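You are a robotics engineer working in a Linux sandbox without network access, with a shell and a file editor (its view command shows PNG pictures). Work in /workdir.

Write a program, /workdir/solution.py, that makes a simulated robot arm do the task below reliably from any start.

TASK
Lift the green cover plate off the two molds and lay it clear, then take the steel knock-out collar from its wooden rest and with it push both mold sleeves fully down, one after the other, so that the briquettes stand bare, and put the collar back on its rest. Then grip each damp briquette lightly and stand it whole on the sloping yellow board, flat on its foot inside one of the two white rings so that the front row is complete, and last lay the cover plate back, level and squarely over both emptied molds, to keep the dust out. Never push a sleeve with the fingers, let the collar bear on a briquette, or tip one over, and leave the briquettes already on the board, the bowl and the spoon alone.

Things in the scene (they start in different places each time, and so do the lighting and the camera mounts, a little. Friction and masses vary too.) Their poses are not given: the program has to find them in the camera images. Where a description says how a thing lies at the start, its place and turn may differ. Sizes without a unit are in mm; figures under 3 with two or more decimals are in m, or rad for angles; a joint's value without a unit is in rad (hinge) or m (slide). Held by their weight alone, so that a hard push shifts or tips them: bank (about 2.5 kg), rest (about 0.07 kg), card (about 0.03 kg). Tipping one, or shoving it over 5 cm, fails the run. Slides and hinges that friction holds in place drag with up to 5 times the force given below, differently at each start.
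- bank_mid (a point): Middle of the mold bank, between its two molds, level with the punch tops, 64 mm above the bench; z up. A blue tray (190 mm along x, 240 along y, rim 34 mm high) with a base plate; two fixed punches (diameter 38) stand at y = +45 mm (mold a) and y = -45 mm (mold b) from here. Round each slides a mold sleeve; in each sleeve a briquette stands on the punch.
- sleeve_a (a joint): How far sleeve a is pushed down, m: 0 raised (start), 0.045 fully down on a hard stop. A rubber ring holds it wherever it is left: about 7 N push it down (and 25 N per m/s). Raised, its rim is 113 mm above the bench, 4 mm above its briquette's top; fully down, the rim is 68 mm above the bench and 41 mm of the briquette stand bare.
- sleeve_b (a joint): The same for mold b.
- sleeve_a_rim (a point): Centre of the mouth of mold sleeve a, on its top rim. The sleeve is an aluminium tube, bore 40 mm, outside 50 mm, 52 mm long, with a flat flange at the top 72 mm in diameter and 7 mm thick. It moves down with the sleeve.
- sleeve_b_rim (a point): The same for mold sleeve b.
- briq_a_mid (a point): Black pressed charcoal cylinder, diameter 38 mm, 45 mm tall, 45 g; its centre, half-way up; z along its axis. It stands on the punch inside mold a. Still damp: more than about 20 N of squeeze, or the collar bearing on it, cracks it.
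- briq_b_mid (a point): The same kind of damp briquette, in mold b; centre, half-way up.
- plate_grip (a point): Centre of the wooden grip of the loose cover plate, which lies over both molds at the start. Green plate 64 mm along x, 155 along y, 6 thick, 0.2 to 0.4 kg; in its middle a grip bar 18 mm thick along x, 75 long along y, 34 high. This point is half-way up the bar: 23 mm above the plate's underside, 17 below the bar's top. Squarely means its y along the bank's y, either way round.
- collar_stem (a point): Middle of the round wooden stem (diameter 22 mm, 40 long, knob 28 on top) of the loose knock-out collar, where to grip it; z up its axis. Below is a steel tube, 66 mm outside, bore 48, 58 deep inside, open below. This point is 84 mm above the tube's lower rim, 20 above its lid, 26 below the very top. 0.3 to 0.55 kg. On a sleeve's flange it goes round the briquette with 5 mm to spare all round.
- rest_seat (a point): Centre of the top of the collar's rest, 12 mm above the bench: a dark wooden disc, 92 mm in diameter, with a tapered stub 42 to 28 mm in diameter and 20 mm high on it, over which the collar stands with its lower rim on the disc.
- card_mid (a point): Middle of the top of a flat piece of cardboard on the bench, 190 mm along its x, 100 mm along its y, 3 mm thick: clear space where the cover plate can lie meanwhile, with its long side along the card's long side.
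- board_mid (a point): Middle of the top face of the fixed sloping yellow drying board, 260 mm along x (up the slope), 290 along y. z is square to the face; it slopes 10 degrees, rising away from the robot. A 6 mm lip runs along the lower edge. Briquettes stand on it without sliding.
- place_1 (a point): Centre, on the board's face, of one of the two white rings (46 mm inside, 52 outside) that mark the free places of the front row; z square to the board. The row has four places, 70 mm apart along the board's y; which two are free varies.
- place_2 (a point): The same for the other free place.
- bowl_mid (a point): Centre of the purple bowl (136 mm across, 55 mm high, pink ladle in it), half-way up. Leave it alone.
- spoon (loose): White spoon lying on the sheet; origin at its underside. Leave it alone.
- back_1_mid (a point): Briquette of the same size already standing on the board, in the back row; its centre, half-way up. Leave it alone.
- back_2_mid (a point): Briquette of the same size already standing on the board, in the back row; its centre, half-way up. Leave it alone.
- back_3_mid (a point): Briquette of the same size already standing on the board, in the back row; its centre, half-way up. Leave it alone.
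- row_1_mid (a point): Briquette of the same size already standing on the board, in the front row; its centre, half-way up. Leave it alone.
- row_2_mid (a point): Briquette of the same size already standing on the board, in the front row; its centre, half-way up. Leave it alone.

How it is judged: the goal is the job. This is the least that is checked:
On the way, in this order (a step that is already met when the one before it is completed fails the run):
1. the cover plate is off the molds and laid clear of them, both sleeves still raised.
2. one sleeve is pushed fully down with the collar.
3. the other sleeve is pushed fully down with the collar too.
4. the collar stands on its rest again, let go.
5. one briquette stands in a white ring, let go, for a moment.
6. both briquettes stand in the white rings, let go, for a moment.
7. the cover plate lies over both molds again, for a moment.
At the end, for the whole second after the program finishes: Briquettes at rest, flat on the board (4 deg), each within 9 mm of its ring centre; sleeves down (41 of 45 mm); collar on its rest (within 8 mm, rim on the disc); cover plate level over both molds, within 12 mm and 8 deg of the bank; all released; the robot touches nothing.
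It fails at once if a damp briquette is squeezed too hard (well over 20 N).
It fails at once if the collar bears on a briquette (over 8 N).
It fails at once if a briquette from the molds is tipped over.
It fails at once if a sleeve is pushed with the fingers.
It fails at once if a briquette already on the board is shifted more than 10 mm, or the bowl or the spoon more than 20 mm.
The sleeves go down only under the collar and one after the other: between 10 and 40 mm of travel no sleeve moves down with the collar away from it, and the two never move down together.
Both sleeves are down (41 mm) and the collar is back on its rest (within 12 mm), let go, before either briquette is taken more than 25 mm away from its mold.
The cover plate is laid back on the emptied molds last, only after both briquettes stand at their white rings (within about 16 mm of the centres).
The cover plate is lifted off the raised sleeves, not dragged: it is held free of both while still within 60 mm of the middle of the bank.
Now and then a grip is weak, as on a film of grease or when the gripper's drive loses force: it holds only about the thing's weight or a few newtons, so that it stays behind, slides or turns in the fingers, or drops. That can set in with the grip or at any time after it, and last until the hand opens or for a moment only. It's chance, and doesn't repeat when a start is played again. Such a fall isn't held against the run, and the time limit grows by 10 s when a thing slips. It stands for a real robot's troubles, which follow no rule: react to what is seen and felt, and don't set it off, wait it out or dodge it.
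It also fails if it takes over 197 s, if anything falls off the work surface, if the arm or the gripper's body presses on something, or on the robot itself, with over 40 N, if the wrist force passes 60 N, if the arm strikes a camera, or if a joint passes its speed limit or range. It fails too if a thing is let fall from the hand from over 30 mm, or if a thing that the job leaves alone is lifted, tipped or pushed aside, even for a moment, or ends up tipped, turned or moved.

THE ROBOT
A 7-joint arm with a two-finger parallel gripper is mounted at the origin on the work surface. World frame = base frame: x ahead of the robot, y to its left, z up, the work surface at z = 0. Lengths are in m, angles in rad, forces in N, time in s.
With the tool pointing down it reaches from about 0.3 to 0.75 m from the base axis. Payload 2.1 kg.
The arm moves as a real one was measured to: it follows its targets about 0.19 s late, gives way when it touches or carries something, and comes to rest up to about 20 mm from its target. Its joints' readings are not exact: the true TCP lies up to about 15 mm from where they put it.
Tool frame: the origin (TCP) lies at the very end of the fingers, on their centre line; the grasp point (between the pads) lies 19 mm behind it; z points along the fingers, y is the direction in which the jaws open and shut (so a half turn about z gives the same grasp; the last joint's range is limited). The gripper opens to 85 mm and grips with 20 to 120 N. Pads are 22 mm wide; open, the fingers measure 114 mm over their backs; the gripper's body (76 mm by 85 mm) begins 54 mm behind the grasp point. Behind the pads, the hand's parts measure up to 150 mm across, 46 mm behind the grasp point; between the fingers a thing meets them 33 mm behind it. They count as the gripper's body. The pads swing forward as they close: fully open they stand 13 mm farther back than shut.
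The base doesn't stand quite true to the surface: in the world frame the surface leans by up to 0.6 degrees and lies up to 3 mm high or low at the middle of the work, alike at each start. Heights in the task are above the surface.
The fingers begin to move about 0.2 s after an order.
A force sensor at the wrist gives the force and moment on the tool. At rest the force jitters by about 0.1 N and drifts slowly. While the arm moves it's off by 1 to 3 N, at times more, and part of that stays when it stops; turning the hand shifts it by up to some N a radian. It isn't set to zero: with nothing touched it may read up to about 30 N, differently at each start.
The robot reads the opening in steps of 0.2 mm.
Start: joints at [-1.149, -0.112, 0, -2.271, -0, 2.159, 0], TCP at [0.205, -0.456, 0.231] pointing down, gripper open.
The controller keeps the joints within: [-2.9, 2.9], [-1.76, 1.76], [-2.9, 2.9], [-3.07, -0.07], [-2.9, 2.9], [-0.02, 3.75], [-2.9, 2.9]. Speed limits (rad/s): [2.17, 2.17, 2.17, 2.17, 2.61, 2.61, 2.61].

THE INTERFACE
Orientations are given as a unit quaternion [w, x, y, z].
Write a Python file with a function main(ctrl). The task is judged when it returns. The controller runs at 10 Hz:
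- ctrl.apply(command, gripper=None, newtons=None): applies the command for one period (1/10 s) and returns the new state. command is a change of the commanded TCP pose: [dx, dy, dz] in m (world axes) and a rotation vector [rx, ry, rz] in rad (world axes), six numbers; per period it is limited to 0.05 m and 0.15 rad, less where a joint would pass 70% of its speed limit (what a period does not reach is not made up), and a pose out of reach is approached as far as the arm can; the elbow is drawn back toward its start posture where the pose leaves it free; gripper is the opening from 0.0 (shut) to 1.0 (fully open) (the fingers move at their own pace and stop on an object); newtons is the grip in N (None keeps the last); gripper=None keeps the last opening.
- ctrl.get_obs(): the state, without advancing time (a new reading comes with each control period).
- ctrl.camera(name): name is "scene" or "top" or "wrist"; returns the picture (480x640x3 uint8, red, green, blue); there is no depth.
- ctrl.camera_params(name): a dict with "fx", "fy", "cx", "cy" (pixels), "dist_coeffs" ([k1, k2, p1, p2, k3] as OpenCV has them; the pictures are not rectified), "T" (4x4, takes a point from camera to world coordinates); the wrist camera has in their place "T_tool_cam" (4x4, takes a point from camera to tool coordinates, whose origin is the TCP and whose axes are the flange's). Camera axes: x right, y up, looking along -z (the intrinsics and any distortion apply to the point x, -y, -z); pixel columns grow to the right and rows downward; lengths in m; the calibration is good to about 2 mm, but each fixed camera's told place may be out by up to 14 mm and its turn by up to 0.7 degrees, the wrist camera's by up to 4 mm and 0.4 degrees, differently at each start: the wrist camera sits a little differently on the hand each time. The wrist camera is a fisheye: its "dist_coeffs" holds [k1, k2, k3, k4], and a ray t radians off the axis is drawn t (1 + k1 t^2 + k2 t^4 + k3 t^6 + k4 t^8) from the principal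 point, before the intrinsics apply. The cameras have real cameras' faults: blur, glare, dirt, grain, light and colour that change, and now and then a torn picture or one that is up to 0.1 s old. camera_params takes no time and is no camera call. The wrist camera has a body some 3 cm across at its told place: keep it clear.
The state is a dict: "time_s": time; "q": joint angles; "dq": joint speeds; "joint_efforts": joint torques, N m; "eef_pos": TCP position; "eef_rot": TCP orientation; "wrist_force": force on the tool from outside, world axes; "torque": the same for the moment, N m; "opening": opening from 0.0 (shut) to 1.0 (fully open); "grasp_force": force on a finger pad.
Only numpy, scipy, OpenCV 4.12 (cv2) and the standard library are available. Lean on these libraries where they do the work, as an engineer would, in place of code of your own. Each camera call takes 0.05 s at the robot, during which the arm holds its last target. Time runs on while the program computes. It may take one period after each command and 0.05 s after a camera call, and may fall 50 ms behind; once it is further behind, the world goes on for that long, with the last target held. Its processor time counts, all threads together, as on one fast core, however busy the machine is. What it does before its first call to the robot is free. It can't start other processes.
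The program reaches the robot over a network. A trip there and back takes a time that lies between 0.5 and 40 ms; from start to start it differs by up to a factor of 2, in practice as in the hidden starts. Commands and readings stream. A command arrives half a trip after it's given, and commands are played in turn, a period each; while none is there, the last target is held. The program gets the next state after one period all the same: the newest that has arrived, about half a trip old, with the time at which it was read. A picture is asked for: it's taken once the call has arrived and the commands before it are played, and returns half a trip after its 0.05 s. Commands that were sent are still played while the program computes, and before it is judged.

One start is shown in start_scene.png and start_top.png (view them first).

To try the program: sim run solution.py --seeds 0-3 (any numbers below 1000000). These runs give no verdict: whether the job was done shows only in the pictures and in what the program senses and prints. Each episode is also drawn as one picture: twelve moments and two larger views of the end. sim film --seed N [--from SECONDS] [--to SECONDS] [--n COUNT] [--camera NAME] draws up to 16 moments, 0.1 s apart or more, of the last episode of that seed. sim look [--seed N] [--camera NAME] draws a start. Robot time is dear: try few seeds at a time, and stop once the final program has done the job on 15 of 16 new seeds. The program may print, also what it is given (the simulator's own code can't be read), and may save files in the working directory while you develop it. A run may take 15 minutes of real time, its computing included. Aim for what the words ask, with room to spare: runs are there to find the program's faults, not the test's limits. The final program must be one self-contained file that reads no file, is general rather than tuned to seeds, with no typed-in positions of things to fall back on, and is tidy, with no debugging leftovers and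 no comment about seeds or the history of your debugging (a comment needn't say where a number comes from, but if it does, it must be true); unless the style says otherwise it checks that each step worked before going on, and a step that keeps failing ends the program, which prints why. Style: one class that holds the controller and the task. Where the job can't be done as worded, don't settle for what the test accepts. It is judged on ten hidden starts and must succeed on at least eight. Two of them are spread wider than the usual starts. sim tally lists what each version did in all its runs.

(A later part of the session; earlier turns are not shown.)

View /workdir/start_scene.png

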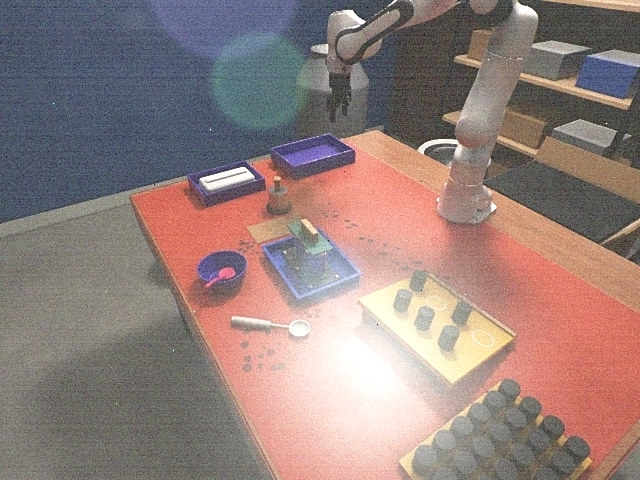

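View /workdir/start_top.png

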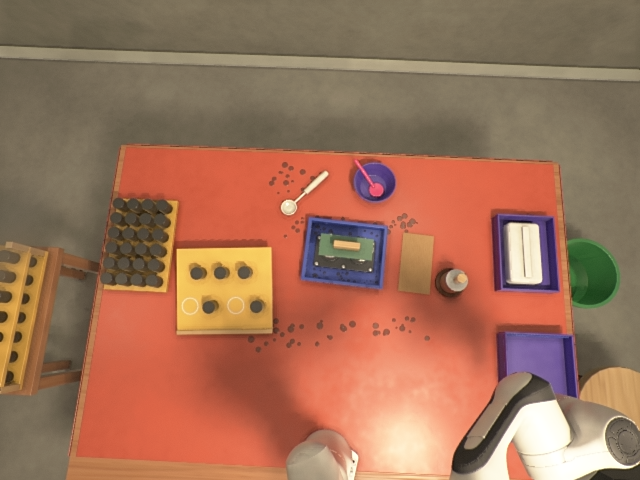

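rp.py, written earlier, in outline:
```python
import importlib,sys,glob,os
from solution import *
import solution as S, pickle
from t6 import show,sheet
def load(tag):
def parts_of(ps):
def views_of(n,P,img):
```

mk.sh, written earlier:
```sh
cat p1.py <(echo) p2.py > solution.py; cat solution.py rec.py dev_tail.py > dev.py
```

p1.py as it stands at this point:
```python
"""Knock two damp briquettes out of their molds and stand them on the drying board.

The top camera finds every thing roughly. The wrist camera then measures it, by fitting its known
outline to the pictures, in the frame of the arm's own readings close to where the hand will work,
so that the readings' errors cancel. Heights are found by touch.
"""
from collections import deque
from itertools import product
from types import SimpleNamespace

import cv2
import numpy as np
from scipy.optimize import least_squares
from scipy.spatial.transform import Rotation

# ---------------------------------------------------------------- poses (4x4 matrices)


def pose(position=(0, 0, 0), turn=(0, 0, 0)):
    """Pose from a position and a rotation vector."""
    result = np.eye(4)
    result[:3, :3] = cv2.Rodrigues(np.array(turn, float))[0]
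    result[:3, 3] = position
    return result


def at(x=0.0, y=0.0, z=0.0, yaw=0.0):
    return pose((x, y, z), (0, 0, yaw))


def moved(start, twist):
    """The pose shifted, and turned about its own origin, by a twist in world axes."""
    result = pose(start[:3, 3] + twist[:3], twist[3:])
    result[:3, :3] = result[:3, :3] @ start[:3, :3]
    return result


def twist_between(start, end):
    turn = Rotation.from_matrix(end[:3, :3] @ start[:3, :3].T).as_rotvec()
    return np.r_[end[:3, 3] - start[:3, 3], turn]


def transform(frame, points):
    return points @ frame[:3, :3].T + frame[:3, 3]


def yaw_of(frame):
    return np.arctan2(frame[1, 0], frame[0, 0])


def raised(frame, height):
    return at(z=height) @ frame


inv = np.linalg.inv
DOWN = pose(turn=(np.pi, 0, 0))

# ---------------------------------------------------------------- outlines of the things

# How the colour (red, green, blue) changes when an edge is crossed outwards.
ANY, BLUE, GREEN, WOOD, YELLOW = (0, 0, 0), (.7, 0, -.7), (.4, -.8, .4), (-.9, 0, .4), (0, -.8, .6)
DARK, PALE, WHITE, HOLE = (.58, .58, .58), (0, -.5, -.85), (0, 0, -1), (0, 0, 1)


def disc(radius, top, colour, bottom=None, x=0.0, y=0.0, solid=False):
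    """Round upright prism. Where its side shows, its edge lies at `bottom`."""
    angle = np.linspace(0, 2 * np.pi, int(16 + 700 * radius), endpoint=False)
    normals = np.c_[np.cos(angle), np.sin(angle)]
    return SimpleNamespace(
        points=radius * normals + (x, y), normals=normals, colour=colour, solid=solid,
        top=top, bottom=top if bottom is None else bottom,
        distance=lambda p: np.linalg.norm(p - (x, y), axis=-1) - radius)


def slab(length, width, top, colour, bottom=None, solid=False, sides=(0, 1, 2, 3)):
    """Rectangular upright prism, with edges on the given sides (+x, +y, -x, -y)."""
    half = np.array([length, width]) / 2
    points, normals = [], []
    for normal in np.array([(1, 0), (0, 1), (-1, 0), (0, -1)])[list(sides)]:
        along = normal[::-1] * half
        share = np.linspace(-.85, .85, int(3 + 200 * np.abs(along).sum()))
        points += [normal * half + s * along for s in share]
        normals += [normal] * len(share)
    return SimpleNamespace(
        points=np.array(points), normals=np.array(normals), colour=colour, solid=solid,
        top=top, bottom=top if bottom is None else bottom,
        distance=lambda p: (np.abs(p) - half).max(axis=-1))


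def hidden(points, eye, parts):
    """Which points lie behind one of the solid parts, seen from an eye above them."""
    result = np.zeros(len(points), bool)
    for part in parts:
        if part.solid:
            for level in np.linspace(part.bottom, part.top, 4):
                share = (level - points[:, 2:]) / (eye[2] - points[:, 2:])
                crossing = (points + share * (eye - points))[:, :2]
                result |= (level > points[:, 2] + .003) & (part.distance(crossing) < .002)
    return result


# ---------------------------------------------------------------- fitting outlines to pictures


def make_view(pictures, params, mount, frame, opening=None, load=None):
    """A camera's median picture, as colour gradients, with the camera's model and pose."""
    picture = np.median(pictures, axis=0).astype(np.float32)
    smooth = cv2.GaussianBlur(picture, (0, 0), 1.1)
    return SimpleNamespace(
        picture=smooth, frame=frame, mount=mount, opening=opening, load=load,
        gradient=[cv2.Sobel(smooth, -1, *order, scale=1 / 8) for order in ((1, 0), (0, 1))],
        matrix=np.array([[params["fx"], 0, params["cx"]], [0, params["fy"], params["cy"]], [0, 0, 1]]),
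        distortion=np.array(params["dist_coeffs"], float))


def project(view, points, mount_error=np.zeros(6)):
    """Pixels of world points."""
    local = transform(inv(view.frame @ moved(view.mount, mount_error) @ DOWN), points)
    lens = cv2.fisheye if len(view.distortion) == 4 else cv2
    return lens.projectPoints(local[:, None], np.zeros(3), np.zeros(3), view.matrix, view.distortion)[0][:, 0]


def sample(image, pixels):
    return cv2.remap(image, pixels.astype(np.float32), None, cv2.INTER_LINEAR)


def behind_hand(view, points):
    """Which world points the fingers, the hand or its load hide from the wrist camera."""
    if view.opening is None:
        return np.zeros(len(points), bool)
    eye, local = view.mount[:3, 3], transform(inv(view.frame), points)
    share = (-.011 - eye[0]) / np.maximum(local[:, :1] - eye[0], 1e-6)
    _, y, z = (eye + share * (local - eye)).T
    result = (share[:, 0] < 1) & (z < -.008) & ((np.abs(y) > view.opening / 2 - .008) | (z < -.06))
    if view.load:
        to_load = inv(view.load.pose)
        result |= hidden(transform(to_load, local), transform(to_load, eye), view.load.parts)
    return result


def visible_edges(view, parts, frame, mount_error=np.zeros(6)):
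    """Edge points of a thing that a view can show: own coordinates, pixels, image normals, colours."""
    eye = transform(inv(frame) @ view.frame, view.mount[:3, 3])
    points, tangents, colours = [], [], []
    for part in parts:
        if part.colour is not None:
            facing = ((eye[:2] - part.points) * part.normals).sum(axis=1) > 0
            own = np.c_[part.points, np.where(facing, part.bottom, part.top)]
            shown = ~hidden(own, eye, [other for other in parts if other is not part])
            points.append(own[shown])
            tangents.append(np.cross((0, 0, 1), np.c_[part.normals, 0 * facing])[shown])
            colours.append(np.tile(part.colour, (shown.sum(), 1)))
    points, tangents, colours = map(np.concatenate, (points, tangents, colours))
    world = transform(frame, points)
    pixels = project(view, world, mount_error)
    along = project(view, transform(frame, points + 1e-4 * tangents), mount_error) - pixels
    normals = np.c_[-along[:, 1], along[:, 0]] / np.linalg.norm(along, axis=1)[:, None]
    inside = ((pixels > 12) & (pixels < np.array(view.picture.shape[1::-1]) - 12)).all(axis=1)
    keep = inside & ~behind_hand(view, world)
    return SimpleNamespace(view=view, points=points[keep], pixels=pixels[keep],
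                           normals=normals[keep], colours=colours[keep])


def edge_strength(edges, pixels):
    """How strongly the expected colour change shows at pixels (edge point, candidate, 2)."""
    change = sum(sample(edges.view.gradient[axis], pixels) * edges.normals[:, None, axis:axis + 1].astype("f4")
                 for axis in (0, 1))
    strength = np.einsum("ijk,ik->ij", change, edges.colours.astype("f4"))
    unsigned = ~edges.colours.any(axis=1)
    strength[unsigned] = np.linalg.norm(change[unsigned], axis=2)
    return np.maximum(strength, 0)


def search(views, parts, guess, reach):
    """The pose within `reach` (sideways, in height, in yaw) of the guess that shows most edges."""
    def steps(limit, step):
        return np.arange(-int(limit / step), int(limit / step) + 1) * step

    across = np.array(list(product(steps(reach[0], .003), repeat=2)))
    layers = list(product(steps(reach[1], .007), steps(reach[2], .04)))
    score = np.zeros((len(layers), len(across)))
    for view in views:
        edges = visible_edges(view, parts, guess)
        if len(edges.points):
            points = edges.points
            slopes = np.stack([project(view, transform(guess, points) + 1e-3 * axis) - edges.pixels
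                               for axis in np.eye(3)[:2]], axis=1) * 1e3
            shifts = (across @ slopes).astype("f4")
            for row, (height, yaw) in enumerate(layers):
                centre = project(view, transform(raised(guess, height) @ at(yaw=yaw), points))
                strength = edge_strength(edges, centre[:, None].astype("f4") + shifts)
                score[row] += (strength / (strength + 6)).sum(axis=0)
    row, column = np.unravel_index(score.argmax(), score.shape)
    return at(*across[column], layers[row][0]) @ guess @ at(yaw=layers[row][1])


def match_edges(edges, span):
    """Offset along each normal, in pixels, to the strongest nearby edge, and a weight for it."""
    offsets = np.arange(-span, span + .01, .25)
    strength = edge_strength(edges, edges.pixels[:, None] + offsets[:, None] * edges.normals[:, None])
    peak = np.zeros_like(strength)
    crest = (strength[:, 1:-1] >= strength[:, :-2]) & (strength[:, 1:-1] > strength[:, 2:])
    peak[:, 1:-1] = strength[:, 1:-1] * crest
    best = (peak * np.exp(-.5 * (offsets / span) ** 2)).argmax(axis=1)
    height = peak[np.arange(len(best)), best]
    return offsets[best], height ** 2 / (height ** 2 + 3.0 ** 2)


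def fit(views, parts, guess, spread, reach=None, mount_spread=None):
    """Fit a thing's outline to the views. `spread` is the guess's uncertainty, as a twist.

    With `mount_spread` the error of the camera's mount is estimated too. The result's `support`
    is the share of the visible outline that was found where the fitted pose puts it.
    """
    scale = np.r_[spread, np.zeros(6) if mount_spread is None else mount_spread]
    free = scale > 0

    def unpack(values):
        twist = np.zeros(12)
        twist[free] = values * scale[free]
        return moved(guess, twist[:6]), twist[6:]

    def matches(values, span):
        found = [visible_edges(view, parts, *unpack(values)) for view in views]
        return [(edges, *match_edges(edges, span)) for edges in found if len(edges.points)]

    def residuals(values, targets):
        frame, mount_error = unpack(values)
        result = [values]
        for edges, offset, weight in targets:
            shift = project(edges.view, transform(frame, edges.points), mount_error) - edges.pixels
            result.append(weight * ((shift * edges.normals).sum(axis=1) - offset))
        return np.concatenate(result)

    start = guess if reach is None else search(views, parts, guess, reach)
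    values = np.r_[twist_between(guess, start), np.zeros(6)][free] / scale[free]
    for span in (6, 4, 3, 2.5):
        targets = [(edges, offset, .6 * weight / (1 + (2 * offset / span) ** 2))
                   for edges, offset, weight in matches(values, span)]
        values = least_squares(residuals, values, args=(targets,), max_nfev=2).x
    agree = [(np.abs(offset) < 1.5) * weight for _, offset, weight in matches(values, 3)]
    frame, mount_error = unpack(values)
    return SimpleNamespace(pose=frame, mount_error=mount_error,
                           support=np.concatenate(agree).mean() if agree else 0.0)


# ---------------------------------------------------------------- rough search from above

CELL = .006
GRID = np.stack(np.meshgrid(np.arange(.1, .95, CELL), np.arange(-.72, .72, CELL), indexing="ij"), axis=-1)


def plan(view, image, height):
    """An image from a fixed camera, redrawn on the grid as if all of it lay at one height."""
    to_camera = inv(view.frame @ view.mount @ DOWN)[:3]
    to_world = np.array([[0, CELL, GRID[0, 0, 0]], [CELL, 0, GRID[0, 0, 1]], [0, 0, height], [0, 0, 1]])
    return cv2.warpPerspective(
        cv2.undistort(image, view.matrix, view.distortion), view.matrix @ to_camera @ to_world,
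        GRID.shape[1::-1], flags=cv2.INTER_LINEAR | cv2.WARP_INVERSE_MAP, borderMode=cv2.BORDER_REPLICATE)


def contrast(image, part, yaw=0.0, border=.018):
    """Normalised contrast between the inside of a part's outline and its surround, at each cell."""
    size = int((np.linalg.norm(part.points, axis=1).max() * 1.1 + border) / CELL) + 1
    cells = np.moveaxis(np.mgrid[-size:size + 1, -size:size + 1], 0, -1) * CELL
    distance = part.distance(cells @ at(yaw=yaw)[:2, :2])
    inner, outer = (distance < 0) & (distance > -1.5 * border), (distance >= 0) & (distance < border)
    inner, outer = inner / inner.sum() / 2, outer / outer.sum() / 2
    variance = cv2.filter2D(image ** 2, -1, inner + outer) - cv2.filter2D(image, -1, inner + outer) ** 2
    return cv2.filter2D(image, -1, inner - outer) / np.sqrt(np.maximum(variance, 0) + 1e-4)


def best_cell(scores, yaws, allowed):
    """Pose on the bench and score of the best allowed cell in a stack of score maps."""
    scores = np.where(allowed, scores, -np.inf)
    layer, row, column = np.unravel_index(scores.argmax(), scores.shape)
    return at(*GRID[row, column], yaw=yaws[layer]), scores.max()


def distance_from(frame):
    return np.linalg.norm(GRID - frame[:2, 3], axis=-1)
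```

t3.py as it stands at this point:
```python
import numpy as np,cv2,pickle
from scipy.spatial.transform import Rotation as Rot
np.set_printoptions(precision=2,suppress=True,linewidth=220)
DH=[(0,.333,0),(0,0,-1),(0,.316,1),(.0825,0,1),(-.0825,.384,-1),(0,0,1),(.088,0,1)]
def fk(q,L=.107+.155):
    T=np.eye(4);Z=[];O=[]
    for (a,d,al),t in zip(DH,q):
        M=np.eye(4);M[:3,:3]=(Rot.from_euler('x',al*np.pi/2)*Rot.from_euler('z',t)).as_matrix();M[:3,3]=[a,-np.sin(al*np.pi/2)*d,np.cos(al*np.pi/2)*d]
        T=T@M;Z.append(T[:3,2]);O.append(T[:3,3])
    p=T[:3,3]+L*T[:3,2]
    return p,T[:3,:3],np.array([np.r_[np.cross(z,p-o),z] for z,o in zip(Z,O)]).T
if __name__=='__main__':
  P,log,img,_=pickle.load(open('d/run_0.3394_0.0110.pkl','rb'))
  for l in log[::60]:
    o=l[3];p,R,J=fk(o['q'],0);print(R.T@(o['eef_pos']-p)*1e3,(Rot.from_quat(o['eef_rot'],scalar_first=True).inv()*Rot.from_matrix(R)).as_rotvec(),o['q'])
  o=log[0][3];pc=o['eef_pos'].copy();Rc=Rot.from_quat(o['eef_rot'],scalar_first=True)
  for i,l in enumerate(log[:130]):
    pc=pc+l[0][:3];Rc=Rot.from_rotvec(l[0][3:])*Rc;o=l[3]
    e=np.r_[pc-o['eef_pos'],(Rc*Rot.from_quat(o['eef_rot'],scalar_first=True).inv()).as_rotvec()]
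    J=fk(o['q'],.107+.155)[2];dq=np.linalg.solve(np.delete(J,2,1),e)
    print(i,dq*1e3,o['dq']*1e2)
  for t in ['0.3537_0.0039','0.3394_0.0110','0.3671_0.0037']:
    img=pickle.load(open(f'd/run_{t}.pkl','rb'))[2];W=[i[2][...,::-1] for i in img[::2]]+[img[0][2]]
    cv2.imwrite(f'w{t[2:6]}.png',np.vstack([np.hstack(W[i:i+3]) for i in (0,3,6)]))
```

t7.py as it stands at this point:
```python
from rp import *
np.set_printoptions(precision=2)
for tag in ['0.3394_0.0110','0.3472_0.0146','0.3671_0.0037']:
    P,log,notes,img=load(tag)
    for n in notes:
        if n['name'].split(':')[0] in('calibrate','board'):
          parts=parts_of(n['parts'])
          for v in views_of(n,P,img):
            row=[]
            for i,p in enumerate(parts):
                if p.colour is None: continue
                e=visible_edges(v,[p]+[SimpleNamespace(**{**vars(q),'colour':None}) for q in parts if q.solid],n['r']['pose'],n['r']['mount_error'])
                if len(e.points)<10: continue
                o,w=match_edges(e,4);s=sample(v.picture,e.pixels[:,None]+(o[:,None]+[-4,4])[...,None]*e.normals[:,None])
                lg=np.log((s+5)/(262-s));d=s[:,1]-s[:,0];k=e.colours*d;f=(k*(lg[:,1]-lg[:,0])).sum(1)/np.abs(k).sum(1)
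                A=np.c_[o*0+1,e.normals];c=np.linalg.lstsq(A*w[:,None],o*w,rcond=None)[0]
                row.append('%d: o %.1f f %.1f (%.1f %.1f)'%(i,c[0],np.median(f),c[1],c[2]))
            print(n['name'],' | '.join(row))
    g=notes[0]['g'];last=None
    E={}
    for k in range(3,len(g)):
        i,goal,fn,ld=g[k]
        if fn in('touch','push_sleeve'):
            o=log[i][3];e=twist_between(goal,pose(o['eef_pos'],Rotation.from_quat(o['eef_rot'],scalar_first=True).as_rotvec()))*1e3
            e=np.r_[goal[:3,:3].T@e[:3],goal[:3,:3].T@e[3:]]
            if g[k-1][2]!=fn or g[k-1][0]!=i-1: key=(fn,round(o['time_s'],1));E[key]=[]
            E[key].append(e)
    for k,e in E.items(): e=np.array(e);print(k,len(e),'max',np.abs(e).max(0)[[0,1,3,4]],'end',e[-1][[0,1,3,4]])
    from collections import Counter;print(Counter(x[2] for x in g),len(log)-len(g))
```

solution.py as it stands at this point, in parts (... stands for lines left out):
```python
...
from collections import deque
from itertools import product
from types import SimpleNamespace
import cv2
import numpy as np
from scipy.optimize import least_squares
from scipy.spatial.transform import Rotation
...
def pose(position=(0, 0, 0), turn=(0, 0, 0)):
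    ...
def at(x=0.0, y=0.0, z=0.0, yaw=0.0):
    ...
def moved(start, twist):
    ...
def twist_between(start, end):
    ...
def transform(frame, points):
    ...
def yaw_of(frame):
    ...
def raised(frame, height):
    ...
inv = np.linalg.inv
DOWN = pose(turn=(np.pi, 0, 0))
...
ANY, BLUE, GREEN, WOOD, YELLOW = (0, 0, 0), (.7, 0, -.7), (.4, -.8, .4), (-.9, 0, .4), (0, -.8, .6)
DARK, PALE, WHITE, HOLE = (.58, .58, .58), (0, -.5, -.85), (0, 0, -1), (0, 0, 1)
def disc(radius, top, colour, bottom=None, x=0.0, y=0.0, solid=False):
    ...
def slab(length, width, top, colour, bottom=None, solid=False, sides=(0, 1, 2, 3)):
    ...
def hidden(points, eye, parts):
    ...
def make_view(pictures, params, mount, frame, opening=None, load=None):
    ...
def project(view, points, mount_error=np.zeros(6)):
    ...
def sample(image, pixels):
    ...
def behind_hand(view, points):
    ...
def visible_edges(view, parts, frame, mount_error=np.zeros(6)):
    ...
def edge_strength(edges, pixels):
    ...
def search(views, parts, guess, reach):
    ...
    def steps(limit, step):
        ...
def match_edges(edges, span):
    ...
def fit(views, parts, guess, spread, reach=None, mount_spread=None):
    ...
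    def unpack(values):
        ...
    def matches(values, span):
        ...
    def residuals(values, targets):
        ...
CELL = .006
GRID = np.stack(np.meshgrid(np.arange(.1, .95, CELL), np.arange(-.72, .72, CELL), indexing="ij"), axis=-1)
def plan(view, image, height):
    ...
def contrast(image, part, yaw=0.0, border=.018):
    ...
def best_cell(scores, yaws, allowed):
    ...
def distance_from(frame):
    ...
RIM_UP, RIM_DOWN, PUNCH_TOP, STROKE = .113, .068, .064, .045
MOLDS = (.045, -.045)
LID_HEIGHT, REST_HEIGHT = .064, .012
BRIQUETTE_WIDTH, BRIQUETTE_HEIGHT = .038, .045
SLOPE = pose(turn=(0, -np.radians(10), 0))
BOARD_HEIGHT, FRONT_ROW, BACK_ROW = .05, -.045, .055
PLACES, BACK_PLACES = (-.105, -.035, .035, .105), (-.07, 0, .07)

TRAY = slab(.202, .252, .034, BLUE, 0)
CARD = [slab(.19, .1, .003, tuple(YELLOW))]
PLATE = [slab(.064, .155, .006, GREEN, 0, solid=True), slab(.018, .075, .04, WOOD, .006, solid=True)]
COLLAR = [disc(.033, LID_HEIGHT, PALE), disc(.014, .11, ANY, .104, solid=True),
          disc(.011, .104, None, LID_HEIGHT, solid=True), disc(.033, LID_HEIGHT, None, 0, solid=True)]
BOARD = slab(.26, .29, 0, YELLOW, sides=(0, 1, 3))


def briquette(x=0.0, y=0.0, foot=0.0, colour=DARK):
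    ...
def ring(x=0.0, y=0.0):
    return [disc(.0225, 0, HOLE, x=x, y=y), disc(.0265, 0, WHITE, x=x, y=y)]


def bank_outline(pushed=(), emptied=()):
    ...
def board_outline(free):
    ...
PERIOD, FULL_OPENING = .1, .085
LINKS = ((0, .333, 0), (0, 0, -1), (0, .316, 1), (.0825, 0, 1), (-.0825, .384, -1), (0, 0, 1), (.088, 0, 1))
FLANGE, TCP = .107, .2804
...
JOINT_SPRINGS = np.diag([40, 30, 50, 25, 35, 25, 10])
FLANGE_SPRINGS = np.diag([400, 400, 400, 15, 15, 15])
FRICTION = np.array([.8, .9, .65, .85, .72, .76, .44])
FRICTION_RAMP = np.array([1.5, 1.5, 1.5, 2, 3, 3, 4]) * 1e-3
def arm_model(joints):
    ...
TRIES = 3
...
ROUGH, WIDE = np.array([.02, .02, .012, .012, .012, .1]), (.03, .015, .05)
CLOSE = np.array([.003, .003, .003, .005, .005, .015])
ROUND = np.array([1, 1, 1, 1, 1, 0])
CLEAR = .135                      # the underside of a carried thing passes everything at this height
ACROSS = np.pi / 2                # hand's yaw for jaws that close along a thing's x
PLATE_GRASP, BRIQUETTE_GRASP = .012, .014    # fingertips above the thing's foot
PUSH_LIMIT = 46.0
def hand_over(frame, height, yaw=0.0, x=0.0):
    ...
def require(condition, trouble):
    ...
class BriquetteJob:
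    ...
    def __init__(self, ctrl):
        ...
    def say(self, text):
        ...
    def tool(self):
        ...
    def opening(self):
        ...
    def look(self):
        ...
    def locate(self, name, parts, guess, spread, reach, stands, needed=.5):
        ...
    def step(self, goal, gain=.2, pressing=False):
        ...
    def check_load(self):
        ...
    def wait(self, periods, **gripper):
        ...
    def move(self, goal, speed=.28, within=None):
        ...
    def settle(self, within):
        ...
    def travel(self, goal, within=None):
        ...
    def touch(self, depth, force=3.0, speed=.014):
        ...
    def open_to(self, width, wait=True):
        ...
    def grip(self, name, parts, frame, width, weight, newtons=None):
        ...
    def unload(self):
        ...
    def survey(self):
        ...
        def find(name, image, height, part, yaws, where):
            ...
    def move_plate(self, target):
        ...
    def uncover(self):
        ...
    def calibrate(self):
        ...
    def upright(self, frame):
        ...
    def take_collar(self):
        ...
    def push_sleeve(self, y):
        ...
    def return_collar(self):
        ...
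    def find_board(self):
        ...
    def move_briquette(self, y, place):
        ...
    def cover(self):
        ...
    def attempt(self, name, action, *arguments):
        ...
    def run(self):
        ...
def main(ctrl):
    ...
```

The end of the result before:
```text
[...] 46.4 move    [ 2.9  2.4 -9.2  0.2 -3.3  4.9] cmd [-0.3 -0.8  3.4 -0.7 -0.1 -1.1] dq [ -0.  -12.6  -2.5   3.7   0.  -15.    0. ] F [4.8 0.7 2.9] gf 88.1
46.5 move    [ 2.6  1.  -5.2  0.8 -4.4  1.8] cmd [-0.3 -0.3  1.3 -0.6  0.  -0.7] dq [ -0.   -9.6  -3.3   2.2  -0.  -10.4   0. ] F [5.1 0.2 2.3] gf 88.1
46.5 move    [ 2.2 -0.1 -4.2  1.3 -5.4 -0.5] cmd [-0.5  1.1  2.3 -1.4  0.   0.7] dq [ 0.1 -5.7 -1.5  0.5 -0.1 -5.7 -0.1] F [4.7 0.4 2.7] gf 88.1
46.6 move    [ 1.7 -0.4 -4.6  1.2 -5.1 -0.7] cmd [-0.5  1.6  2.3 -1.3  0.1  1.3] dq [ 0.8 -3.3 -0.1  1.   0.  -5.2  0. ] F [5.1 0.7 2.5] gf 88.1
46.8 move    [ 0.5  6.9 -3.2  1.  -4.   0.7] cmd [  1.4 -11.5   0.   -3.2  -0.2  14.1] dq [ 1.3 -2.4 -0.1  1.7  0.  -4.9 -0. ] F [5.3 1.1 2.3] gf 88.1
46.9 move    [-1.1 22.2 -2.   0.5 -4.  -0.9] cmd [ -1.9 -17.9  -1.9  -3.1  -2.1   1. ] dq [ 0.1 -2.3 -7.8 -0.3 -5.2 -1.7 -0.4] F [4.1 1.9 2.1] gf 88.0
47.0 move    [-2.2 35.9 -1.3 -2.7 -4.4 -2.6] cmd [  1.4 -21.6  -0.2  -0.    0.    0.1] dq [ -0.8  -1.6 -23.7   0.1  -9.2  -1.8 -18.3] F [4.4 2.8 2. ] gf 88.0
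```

```bash
cd /workdir; cat > x2.py <<'E'
V=dict()
def _step(self, goal, gain=.2, pressing=False):
    tool = self.tool
    jacobian, give = arm_model(self.state["q"])
    gain*=V['g']
    late = twist_between(tool, self.path[0])
    advance = twist_between(self.path[-1], goal) + gain*late
    Ji=np.linalg.pinv(jacobian)
    self.drift += .4*((np.eye(7)-Ji@jacobian)@self.state['dq']*PERIOD-self.drift)
    if V['mode']=='dahl':
        self.s=np.clip(self.s+(Ji@advance+V['n']*self.drift)/(FRICTION_RAMP*V['r']),-1,1)
    else:
        self.s=np.clip((Ji@twist_between(tool,goal)+3*V['n']*self.drift)/(FRICTION_RAMP*V['r']),-1,1)
    offset = give @ (V['c']*np.array([V['a'],1,V['a'],1,1,1,1]) * FRICTION * self.s)
    command = advance + offset - self.offset
    self.offset = offset
    self.path.append(goal)
    self.state = self.ctrl.apply(command)
    self.E.append(twist_between(self.tool,goal)*1e3)
def _run(self):
    self.s=np.zeros(7);self.drift=np.zeros(7);self.E=[]
    VS=[dict(mode='dahl',n=1,r=.5,c=.8,a=1,g=1),dict(mode='dahl',n=1,r=.5,c=1,a=.7,g=1),dict(mode='dahl',n=1,r=1,c=.8,a=0,g=1),
        dict(mode='relay',n=1,r=1,c=.8,a=1,g=1),dict(mode='dahl',n=1,r=1,c=.9,a=1,g=1.4),dict(mode='dahl',n=1,r=.25,c=.7,a=.5,g=1),
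        dict(mode='relay',n=1,r=1,c=.8,a=0,g=1),dict(mode='dahl',n=1,r=1,c=1.1,a=1,g=1)]
    k=int(self.lens['top']['T'][0,3]>.35)
    V.update(VS[0]);self.move(at(.5,-.2,.2)@DOWN)
    for v in VS[4*k:4*k+4]:
        V.update(v);print(v)
        for x,y,z,w in ((.37,-.33,.15,0),(.48,.03,.2,0),(.48,-.06,.2,0),(.53,.35,.15,1.57),(.6,-.1,.18,1.57)):
            g=at(x,y,z,w)@DOWN
            self.move(raised(g,.04));self.E=[];self.move(g,speed=.06);a=np.array(self.E);self.E=[];self.settle(.001);n=len(self.E);self.E=[]
            self.touch(.022,force=50);E=np.array(self.E)
            print('  n',n,'approach',np.abs(a[3:]).max(0)[:2].round(1),'max',np.abs(E).max(0)[[0,1,3,4]].round(1),'late',np.abs(E[7:]).max(0)[[0,1,3,4]].round(1))
BriquetteJob.run=_run;BriquetteJob.step=_step
E
cat solution.py x2.py > e5.py; time sim run e5.py --seeds 0-1
```

```text
seed 0: ran (98.7 s)
  peaks (forces smoothed over 0.04 s; joint_speed as a share of its limit): {'wrist_N': 2.46, 'joint_speed': 0.37}
  printed:
    {'mode': 'dahl', 'n': 1, 'r': 1, 'c': 0.9, 'a': 1, 'g': 1.4}
      n 12 approach [1.3 3.5] max [0.8 0.2 0.4 0.5] late [0.1 0.1 0.3 0.5]
      n 16 approach [4.1 8.4] max [1.6 0.3 1.2 5. ] late [0.8 0.2 0.8 2.2]
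      n 16 approach [1.2 1.6] max [1.1 0.4 0.7 4.4] late [0.3 0.2 0.7 1.4]
      n 12 approach [4.1 5.3] max [1.3 1.1 0.3 1.2] late [1.1 0.9 0.2 1.2]
      n 20 approach [3.4 9.9] max [1.1 0.3 0.5 3.6] late [0.4 0.1 0.1 0.5]
    {'mode': 'dahl', 'n': 1, 'r': 0.25, 'c': 0.7, 'a': 0.5, 'g': 1}
      n 9 approach [1.1 5.3] max [1.  0.6 0.9 1.6] late [0.9 0.6 0.2 0.3]
      n 8 approach [5.6 5.4] max [0.6 0.2 1.  2.7] late [0.5 0.2 0.9 2.1]
      n 8 approach [1.4 0.2] max [0.6 0.2 0.4 2.4] late [0.5 0.2 0.4 2. ]
      n 14 approach [2.5 4.6] max [1.7 1.4 0.4 1.6] late [1.7 1.4 0.2 1.6]
      n 12 approach [5.5 8.1] max [0.4 0.3 2.2 1.9] late [0.4 0.1 1.  1.4]
    {'mode': 'relay', 'n': 1, 'r': 1, 'c': 0.8, 'a': 0, 'g': 1}
      n 7 approach [0.7 4.5] max [0.7 0.5 2.  1.6] late [0.5 0.3 1.  1. ]
      n 8 approach [2.5 5.2] max [0.8 0.3 1.1 3.7] late [0.3 0.2 0.7 2. ]
      n 7 approach [0.9 0.8] max [0.4 0.5 0.5 2.8] late [0.1 0.5 0.2 1.5]
      n 13 approach [2.9 3.3] max [0.9 0.8 1.  1.8] late [0.9 0.6 0.5 1.8]
      n 9 approach [3.7 7. ] max [0.6 0.5 2.4 3.2] late [0.1 0.1 0.8 2.1]
    {'mode': 'dahl', 'n': 1, 'r': 1, 'c': 1.1, 'a': 1, 'g': 1}
      n 16 approach [2.3 5.9] max [0.6 0.6 2.5 2.7] late [0.4 0.4 1.7 1.6]
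      n 15 approach [2.2 8.2] max [1.1 0.4 1.4 2.3] late [0.7 0.2 0.8 1. ]
      n 16 approach [0.5 1. ] max [1.1 0.4 0.9 0.9] late [0.2 0.4 0.9 0.2]
      n 7 approach [3.7 4.7] max [0.4 0.3 1.  3.1] late [0.1 0.1 0.3 0.6]
      n 9 approach [1.6 8.9] max [0.8 0.5 1.6 2.7] late [0.7 0.4 1.6 0.4]
seed 1: ran (94.3 s)
  peaks (forces smoothed over 0.04 s; joint_speed as a share of its limit): {'wrist_N': 2.41, 'joint_speed': 0.36}
  printed:
    {'mode': 'dahl', 'n': 1, 'r': 0.5, 'c': 0.8, 'a': 1, 'g': 1}
      n 10 approach [1.4 1.7] max [0.4 0.5 1.5 1. ] late [0.2 0.3 0.7 0.2]
      n 9 approach [5.  6.7] max [0.5 0.3 1.5 3. ] late [0.2 0.2 1.3 2.3]
      n 8 approach [1.1 0.5] max [0.3 0.1 0.4 2.3] late [0.2 0.1 0.3 1.3]
      n 14 approach [3.1 4.9] max [1.5 1.2 0.5 1.4] late [1.5 1.2 0.2 1.4]
      n 9 approach [4.6 8.7] max [0.5 0.3 1.9 1.8] late [0.5 0.1 0.7 1.3]
    {'mode': 'dahl', 'n': 1, 'r': 0.5, 'c': 1, 'a': 0.7, 'g': 1}
      n 16 approach [1.5 5.3] max [0.5 0.5 1.1 0.8] late [0.3 0.3 0.7 0.3]
      n 7 approach [3.  7.2] max [1.2 0.3 1.4 3.2] late [0.5 0.3 1.1 2. ]
      n 6 approach [0.7 0.5] max [1.2 0.2 0.4 3.8] late [0.3 0.2 0.2 2. ]
      n 7 approach [3.4 4.2] max [0.8 0.5 1.5 2.4] late [0.1 0.2 0.4 1.5]
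      n 7 approach [2.5 8.3] max [0.7 0.3 0.7 2. ] late [0.6 0.2 0.7 1.2]
    {'mode': 'dahl', 'n': 1, 'r': 1, 'c': 0.8, 'a': 0, 'g': 1}
      n 8 approach [0.5 5. ] max [0.8 0.4 0.5 2.3] late [0.3 0.  0.2 1.1]
      n 10 approach [3.8 5.5] max [0.6 0.2 1.  2.8] late [0.4 0.2 0.7 1.2]
      n 9 approach [1.1 0.7] max [0.6 0.6 0.3 2.4] late [0.3 0.6 0.3 1.2]
      n 13 approach [3.  3.7] max [1.5 1.2 0.4 1.5] late [1.5 1.2 0.1 1.5]
      n 10 approach [4.3 7.2] max [0.3 0.4 1.8 2.6] late [0.2 0.  0.5 0.2]
    {'mode': 'relay', 'n': 1, 'r': 1, 'c': 0.8, 'a': 1, 'g': 1}
      n 7 approach [0.5 5.7] max [0.8 0.5 1.8 1.3] late [0.6 0.4 0.9 0.8]
      n 8 approach [3.1 6.2] max [0.6 0.3 1.2 3.8] late [0.2 0.3 0.8 2.3]
      n 10 approach [0.7 1.7] max [0.5 0.4 1.  2.7] late [0.3 0.2 0.9 1.3]
      n 13 approach [3.5 5. ] max [0.9 0.7 0.7 1.7] late [0.9 0.6 0.5 1.7]
      n 9 approach [4.1 8.5] max [0.6 0.4 2.2 3.1] late [0.2 0.1 0.9 2.1]
seed 0 drawn, picture: /workdir/pics/film_30_0.png
seed 1 drawn, picture: /workdir/pics/film_30_1.png
2 run

real	2m50.542s
user	0m0.044s
sys	0m0.020s
```

```bash
cd /workdir; python3 - <<'E'
s=open('p1.py').read()
s=s.replace("""ANY, BLUE, GREEN, WOOD, YELLOW = (0, 0, 0), (.7, 0, -.7), (.4, -.8, .4), (-.9, 0, .4), (0, -.8, .6)
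DARK, PALE, WHITE, HOLE = (.58, .58, .58), (0, -.5, -.85), (0, 0, -1), (0, 0, 1)""",
"""ANY, BLUE, GREEN, WOOD, YELLOW = (0, 0, 0), (.7, 0, -.7), (.4, -.8, .4), (-.9, 0, .4), (.1, -.95, .25)
DARK, PALE, WHITE, INSIDE_WHITE = (.58, .58, .58), (0, -.5, -.85), (0, 0, -1), (0, 0, 1)""")
a=s.index('def match_edges');b=s.index('# ---------------------------------------------------------------- rough')
s=s[:a]+'''def match_edges(edges, span, expected=0.0):
    """Offset along each normal, in pixels, to the strongest edge near the expected one; and a weight."""
    steps = np.arange(-span, span + .01, .25)
    offsets = np.zeros((len(edges.pixels), 1)) + np.reshape(expected, (-1, 1)) + steps
    strength = edge_strength(edges, edges.pixels[:, None] + offsets[..., None] * edges.normals[:, None])
    peak = np.zeros_like(strength)
    crest = (strength[:, 1:-1] >= strength[:, :-2]) & (strength[:, 1:-1] > strength[:, 2:])
    peak[:, 1:-1] = strength[:, 1:-1] * crest
    best = np.arange(len(peak)), (peak * np.exp(-.5 * (steps / span) ** 2)).argmax(axis=1)
    return offsets[best], peak[best] ** 2 / (peak[best] ** 2 + 2.5 ** 2)


def fit(views, parts, guess, spread, reach=None, mount_spread=np.zeros(6)):
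    """Fit a thing's outline to the views. `spread` is the guess's uncertainty, as a twist.

    Bright things look swollen in a blurred picture, so each colour's swelling (in pixels) is
    estimated along with the pose; with `mount_spread`, so is the error of the camera's mount.
    The result's `support` is the share of the visible outline found where the fit puts it.
    """
    palette = np.unique([part.colour for part in parts if part.colour is not None], axis=0)
    scale = np.r_[spread, mount_spread, np.full(len(palette), .6)]
    free = scale > 0

    def unpack(values):
        full = np.zeros(len(scale))
        full[free] = values * scale[free]
        return moved(guess, full[:6]), full[6:12], full[12:]

    def matches(values, span):
        frame, mount_error, swelling = unpack(values)
        for view in views:
            edges = visible_edges(view, parts, frame, mount_error)
            if len(edges.points):
                kind = (edges.colours[:, None] == palette).all(axis=2).argmax(axis=1)
                offset, weight = match_edges(edges, span, swelling[kind])
                yield edges, kind, offset, weight, np.abs(offset - swelling[kind])

    def residuals(values, targets):
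        frame, mount_error, swelling = unpack(values)
        result = [values]
        for edges, kind, offset, weight in targets:
            shift = project(edges.view, transform(frame, edges.points), mount_error) - edges.pixels
            result.append(weight * ((shift * edges.normals).sum(axis=1) + swelling[kind] - offset))
        return np.concatenate(result)

    start = guess if reach is None else search(views, parts, guess, reach)
    values = np.r_[twist_between(guess, start), np.zeros(len(scale) - 6)][free] / scale[free]
    for span in (6, 4, 3, 2.5):
        targets = [(edges, kind, offset, .7 * weight / (1 + (1.5 * miss / span) ** 2))
                   for edges, kind, offset, weight, miss in matches(values, span)]
        values = least_squares(residuals, values, args=(targets,), method="lm", max_nfev=1).x
    agreement = [(miss < 1.5) * weight for *_, weight, miss in matches(values, 3)]
    frame, mount_error, swelling = unpack(values)
    return SimpleNamespace(pose=frame, mount_error=mount_error, swelling=swelling,
                           support=np.concatenate(agreement).mean() if agreement else 0.0)


'''+s[b:]
open('p1.py','w').write(s)
s=open('p2.py').read()
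s=s.replace("[disc(.0225, 0, HOLE, x=x, y=y), disc(.0265, 0, WHITE, x=x, y=y)]","[disc(.0215, 0, INSIDE_WHITE, x=x, y=y), disc(.0275, 0, WHITE, x=x, y=y)]").replace("tuple(YELLOW)","YELLOW")
open('p2.py','w').write(s)
E
bash mk.sh; cat > t9.py <<'E'
from rp import *
import time
for tag in ['0.3394_0.0110','0.3472_0.0146','0.3671_0.0037']:
    P,log,notes,img=load(tag);print(tag);M=None
    for n in notes[4:]:
        k=n['name'];V=views_of(n,P,img);parts=parts_of(n['parts'])
        if M is not None:
            for v in V:v.mount=M
        if k.endswith(':15'):
            free=[y for y in PLACES if any(abs(p.points[:,1].mean()-y)<.003 and p.colour==WHITE for p in parts)];parts=board_outline(free)
        if k.startswith('card'):parts=CARD
        t=time.time();r=fit(V,parts,n['guess'],n['spread'],n['reach'],*([n['k']['mount_spread']] if n['k']['mount_spread'] else []))
        print('%-18s'%k,show(r.pose),'old',show(n['r']['pose'])[:3],'%.2f %.2f'%(r.support,n['r']['support']),r.swelling,r.mount_error*1e3 if k.startswith('cal') else '','%.2fs'%(time.time()-t))
        if k.startswith('cal'):M=moved(V[0].mount,r.mount_error)
        if k.startswith('board'):
            o=[]
            for x,y in [(FRONT_ROW,y) for y in PLACES]+[(BACK_ROW,y) for y in BACK_PLACES]:
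                q=fit(V,ring() if x<0 and y in free else briquette(),r.pose@at(x,y),(.005,.005,0,0,0,0));o.append((inv(r.pose)@q.pose)[:2,3]*1e3)
            print('     ',free,*o)
E
python3 t9.py
```

```text
0.3394_0.0110
card:1             [ 539.9 -337.6    8.5    0.    -0.1   -1.4] old [ 539.7 -337.7    8.4] 0.80 0.58 [-0.1]  0.05s
cover plate:2      [558.7 -74.2 118.    0.   -0.2  -4.6] old [558.8 -74.1 117.6] 0.88 0.85 [-0.3 -0. ]  0.08s
calibrate:7        [561.2 -76.2   5.4  -0.3  -0.6  -4.6] old [561.1 -76.1   6.7] 0.97 0.94 [ 0.1 -0.5  0.8] [-0.5  1.1  0.2  1.3 -1.   0.1] 0.31s
collar:4           [ 388.  -319.5   19.9   -0.2   -0.6   -4.5] old [ 388.2 -319.4   20.5] 0.75 0.73 [ 0.1 -0.1]  0.04s
push_sleeve:4      [564.9 -32.4 132.6  -0.4  -0.6  -4.6] old [564.9 -32.4 132.6] 0.87 0.85 [ 0.1 -0.1]  0.02s
push_sleeve:7      [560.9 -76.9   6.   -0.5  -0.7  -4.6] old [561.1 -76.7   6.6] 0.97 0.96 [-0.1 -0.8  0.3]  0.04s
push_sleeve:4      [ 557.2 -119.2  133.4   -0.2   -0.5   -4.5] old [ 557.3 -119.1  133.1] 0.63 0.60 [ 0.1 -0.1]  0.02s
push_sleeve:8      [561.8 -76.6   5.8  -0.4  -0.5  -4.4] old [561.9 -76.7   6.9] 0.94 0.86 [ 0.3 -0.9  0.3]  0.04s
collar:4           [ 388.  -320.4   19.    -0.2   -0.6   -4.5] old [ 388.  -320.4   19.6] 0.72 0.70 [ 0.2 -0.1]  0.03s
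board:15           [556.3 298.7  53.8   0.3 -10.6   4.5] old [556.7 299.3  56. ] 0.90 0.50 [ 0.4 -1.1  0.9 -1. ]  0.19s
      [-0.105, 0.105] [ -45.3 -104.7] [-44.5 -35. ] [-44.6  33.7] [-45.3 105. ] [ 55.  -69.6] [54.9 -0.8] [54.7 69.4]
move_briquette:9   [559.6 -74.4   5.8  -0.2  -0.8  -4.5] old [559.5 -74.    7.6] 0.93 0.84 [ 0.2 -0.8  0.8]  0.04s
move_briquette:2   [562.3 -29.6  70.2  -0.1  -0.8  -4.4] old [562.3 -29.5  69.7] 0.99 0.89 [-0.4]  0.02s
move_briquette:15  [553.1 300.   53.6   0.3 -10.4   4.1] old [554.2 300.3  54.7] 0.80 0.42 [ 0.3 -0.7  0.7 -1.4]  0.06s
move_briquette:2   [491.4 419.3 106.4   0.4 -10.1   3.7] old [491.5 419.4 106.4] 0.46 0.42 [-0.]  0.02s
move_briquette:2   [502.1 401.8  45.3   0.4 -10.2   4. ] old [502.5 402.1  44.9] 0.91 0.66 [-0.7]  0.02s
move_briquette:7   [560.3 -74.7   6.    0.1  -0.8  -4.4] old [560.2 -74.5   7.5] 0.98 0.88 [ 0.5 -0.6  0.7]  0.04s
move_briquette:2   [ 556.2 -119.7   69.4   -0.    -0.8   -4.4] old [ 556.4 -119.4   68. ] 0.96 0.95 [-0.6]  0.02s
move_briquette:15  [554.9 300.9  54.5   0.4 -10.3   4.8] old [553.9 299.8  56. ] 0.88 0.55 [-0.2 -0.9  1.  -0.3]  0.06s
move_briquette:2   [501.9 211.8 105.8  -0.2 -10.3   4.5] old [502.3 212.2 105.4] 0.56 0.58 [0.1]  0.02s
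move_briquette:2   [517.7 189.6  42.9   0.4 -10.3   4.7] old [518.  191.3  46.7] 0.99 0.41 [-1.4]  0.02s
cover plate:2      [ 534.2 -359.7   10.2    0.4    0.2  -89.1] old [ 534.6 -359.5    9.3] 0.58 0.51 [-0.3 -0.5]  0.09s
cover:2            [557.5 -79.7  78.5   0.1  -0.9  -5.1] old [557.4 -79.3  78.2] 0.69 0.64 [-0.  -0.1]  0.03s
0.3472_0.0146
card:1             [ 577.6 -408.9    5.4    0.    -0.1   -3.1] old [ 577.3 -408.7    7.3] 0.91 0.72 [0.1]  0.07s
cover plate:2      [453.6  38.2 118.1   0.2  -0.1   5.6] old [453.5  38.1 118.9] 0.89 0.88 [0.3 0.2]  0.13s
calibrate:7        [454.9  38.5   4.2   0.2  -0.8   5.7] old [454.9  38.6   6. ] 0.98 0.85 [ 0.5 -1.   0.8] [-0.5 -1.8  0.1 -2.9 -0.6 -0.2] 0.35s
collar:4           [ 381.2 -334.3   17.6    0.2   -0.7    5.8] old [ 381.4 -334.5   18.4] 0.83 0.81 [ 0.1 -0.1]  0.06s
push_sleeve:4      [450.3  80.5 130.4   0.1  -0.7   5.9] old [450.6  80.2 131.3] 0.79 0.74 [-0.2  0.1]  0.04s
push_sleeve:7      [455.1  36.7   4.9   0.1  -0.7   5.6] old [454.8  37.2   6.1] 0.98 0.88 [ 0.4 -1.   0.8]  0.06s
push_sleeve:4      [458.3  -9.1 129.5   0.2  -0.5   5.5] old [458.6  -9.3 130.4] 0.79 0.74 [-0.2  0.1]  0.03s
push_sleeve:8      [455.8  37.2   5.9   0.3  -0.7   5.8] old [456.2  37.1   6.9] 0.89 0.80 [ 0.4 -1.   0.2]  0.07s
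collar:4           [ 381.4 -335.    16.4    0.2   -0.7    5.8] old [ 381.4 -335.3   17.8] 0.79 0.73 [ 0.2 -0.4]  0.04s
board:15           [487.5 353.2  51.3   0.1 -10.4  -3.4] old [488.1 352.9  53.1] 0.89 0.48 [ 0.4 -1.   1.2 -1.1]  0.23s
      [-0.105, 0.035] [ -45.1 -104.8] [-44.4 -35.2] [-45.1  35.1] [-44.  105.5] [ 54.8 -70. ] [54.6  0.4] [54.4 69.2]
move_briquette:9   [452.6  40.9   4.3   0.4  -0.7   5.7] old [452.6  40.7   6.3] 0.89 0.73 [ 0.5 -1.   0.9]  0.06s
move_briquette:2   [447.7  85.8  67.5   0.5  -0.7   5.8] old [448.1  85.3  67.5] 0.96 0.65 [-0.9]  0.02s
move_briquette:15  [486.3 354.3  51.4   0.4 -10.7  -3.7] old [488.1 353.7  51.7] 0.87 0.38 [ 0.4 -1.2  0.9 -1.5]  0.08s
move_briquette:2   [437.6 409.4 104.6   0.2 -10.3  -4. ] old [438.  409.5 105. ] 0.39 0.32 [-0.]  0.03s
move_briquette:2   [446.7 391.3  41.3   0.3 -10.4  -3.7] old [447.  391.7  40.6] 0.95 0.67 [-0.8]  0.02s
move_briquette:7   [453.6  40.9   4.5   0.4  -0.7   5.9] old [453.7  41.    5.9] 0.93 0.88 [ 0.5 -0.8  0.6]  0.07s
move_briquette:2   [458.   -3.5  66.4   0.6  -0.7   5.9] old [458.2  -4.   66.9] 0.96 0.65 [-0.8]  0.02s
move_briquette:15  [487.7 354.3  52.7   0.2 -10.4  -3.4] old [486.9 353.3  54. ] 0.91 0.53 [ 0.2 -1.4  1.1 -0.1]  0.07s
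move_briquette:2   [432.6 272.4 103.9   0.2 -10.5  -3.8] old [431.9 273.  103.9] 0.49 0.32 [-0.]  0.03s
move_briquette:2   [435.3 252.4  41.6   0.2 -10.5  -3.3] old [436.9 251.6  44.9] 0.95 0.47 [-1.2]  0.02s
cover plate:2      [ 587.9 -428.2   10.2    0.2    0.8  -97.2] old [ 588.5 -428.8    8.6] 0.71 0.66 [-0.2 -0.5]  0.10s
cover:2            [453.1  39.1  73.3   0.6  -1.    6. ] old [453.3  38.8  75.8] 0.84 0.73 [0.6 0.6]  0.03s
0.3671_0.0037
card:1             [ 569.6 -430.4    8.     0.    -0.1    4.2] old [ 569.4 -430.3    8.7] 0.89 0.66 [-0.1]  0.08s
cover plate:2      [508.5 -46.1 119.1  -0.1  -0.1   5.7] old [508.5 -46.1 119.8] 0.77 0.71 [0.  0.2]  0.12s
calibrate:7        [512.  -46.6   4.5  -0.4  -0.5   5.5] old [512.  -46.3   5.5] 0.91 0.83 [ 0.1 -0.9  0.6] [-0.5  1.2  0.1 -2.1  3.7  0.1] 0.34s
collar:4           [ 422.9 -435.4   14.9   -0.3   -0.4    5.5] old [ 422.9 -435.    16.6] 0.96 0.86 [ 0.4 -0.4]  0.06s
push_sleeve:4      [507.3  -0.6 132.4  -0.1  -0.3   5.5] old [507.5  -0.6 132.1] 0.94 0.88 [ 0.2 -0.2]  0.04s
push_sleeve:7      [512.1 -48.    4.8  -0.5  -0.6   5.5] old [512.  -47.5   5.3] 0.98 0.95 [ 0.  -0.5  0.4]  0.06s
push_sleeve:4      [513.4 -91.9 132.1  -0.4  -0.2   5.4] old [513.8 -91.9 131.4] 0.74 0.73 [ 0.2 -0.1]  0.04s
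push_sleeve:8      [512.6 -48.4   5.4  -0.5  -0.4   5.8] old [512.7 -48.3   5.6] 0.85 0.80 [ 0.5 -0.3  0.1]  0.07s
collar:4           [ 418.6 -433.    14.6   -0.3   -0.4    5.5] old [ 418.8 -432.9   14.7] 0.88 0.89 [ 0.1 -0.3]  0.04s
board:15           [594.6 327.1  51.    0.3 -10.3  -0.6] old [595.8 326.2  49.8] 0.76 0.49 [ 0.2 -0.7  1.4 -1. ]  0.25s
      [-0.105, 0.105] [ -45.1 -104.9] [-44.7 -35. ] [-43.9  34.1] [-45.5 105.9] [ 55.2 -70. ] [54.  -0.7] [54.2 69.2]
move_briquette:9   [510.7 -45.4   4.1  -0.2  -0.5   5.7] old [510.5 -45.2   6. ] 0.83 0.70 [ 0.1 -1.2  0.8]  0.07s
move_briquette:2   [505.7  -0.7  66.5  -0.2  -0.5   5.7] old [505.1  -0.3  65.8] 0.95 0.61 [-0.9]  0.03s
move_briquette:15  [592.5 329.5  52.8  -0.2 -11.1  -0.6] old [593.4 328.6  51.5] 0.73 0.34 [-0.1 -0.8  0.9 -1.1]  0.10s
move_briquette:2   [545.5 450.1  99.8  -0.8 -11.1  -1.3] old [545.3 450.4 100. ] 0.55 0.49 [-0.1]  0.03s
move_briquette:2   [549.7 434.1  40.1  -0.5 -11.2  -0.5] old [549.8 434.4  39.2] 0.98 0.84 [-0.5]  0.03s
move_briquette:7   [511.4 -45.6   5.7  -0.   -0.6   5.7] old [511.2 -45.4   6.5] 0.86 0.68 [ 0.7 -1.1  0.3]  0.06s
move_briquette:2   [515.4 -90.9  67.5  -0.3  -0.6   5.6] old [514.6 -90.2  67.7] 0.94 0.63 [-0.8]  0.03s
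move_briquette:15  [596.4 328.6  50.6  -0.5 -11.1  -0.7] old [594.6 327.8  52.2] 0.84 0.60 [ 0.  -0.4  0.7 -0.2]  0.09s
move_briquette:2   [537.2 245.7 100.5  -0.6 -11.2  -0.5] old [536.7 246.2 100.9] 0.40 0.36 [-0.]  0.03s
move_briquette:2   [548.2 223.6  41.6  -0.6 -11.3  -0.6] old [549.  223.7  42.7] 0.96 0.61 [-0.9]  0.03s
cover plate:2      [ 558.5 -414.3   10.4   -0.1   -0.3  -89.8] old [ 558.9 -414.1   10.9] 0.63 0.59 [ 0.4 -0.1]  0.10s
cover:2            [509.9 -48.3  76.9  -0.2  -0.8   5.4] old [509.6 -48.1  79. ] 0.64 0.50 [0.4 0.4]  0.03s
```

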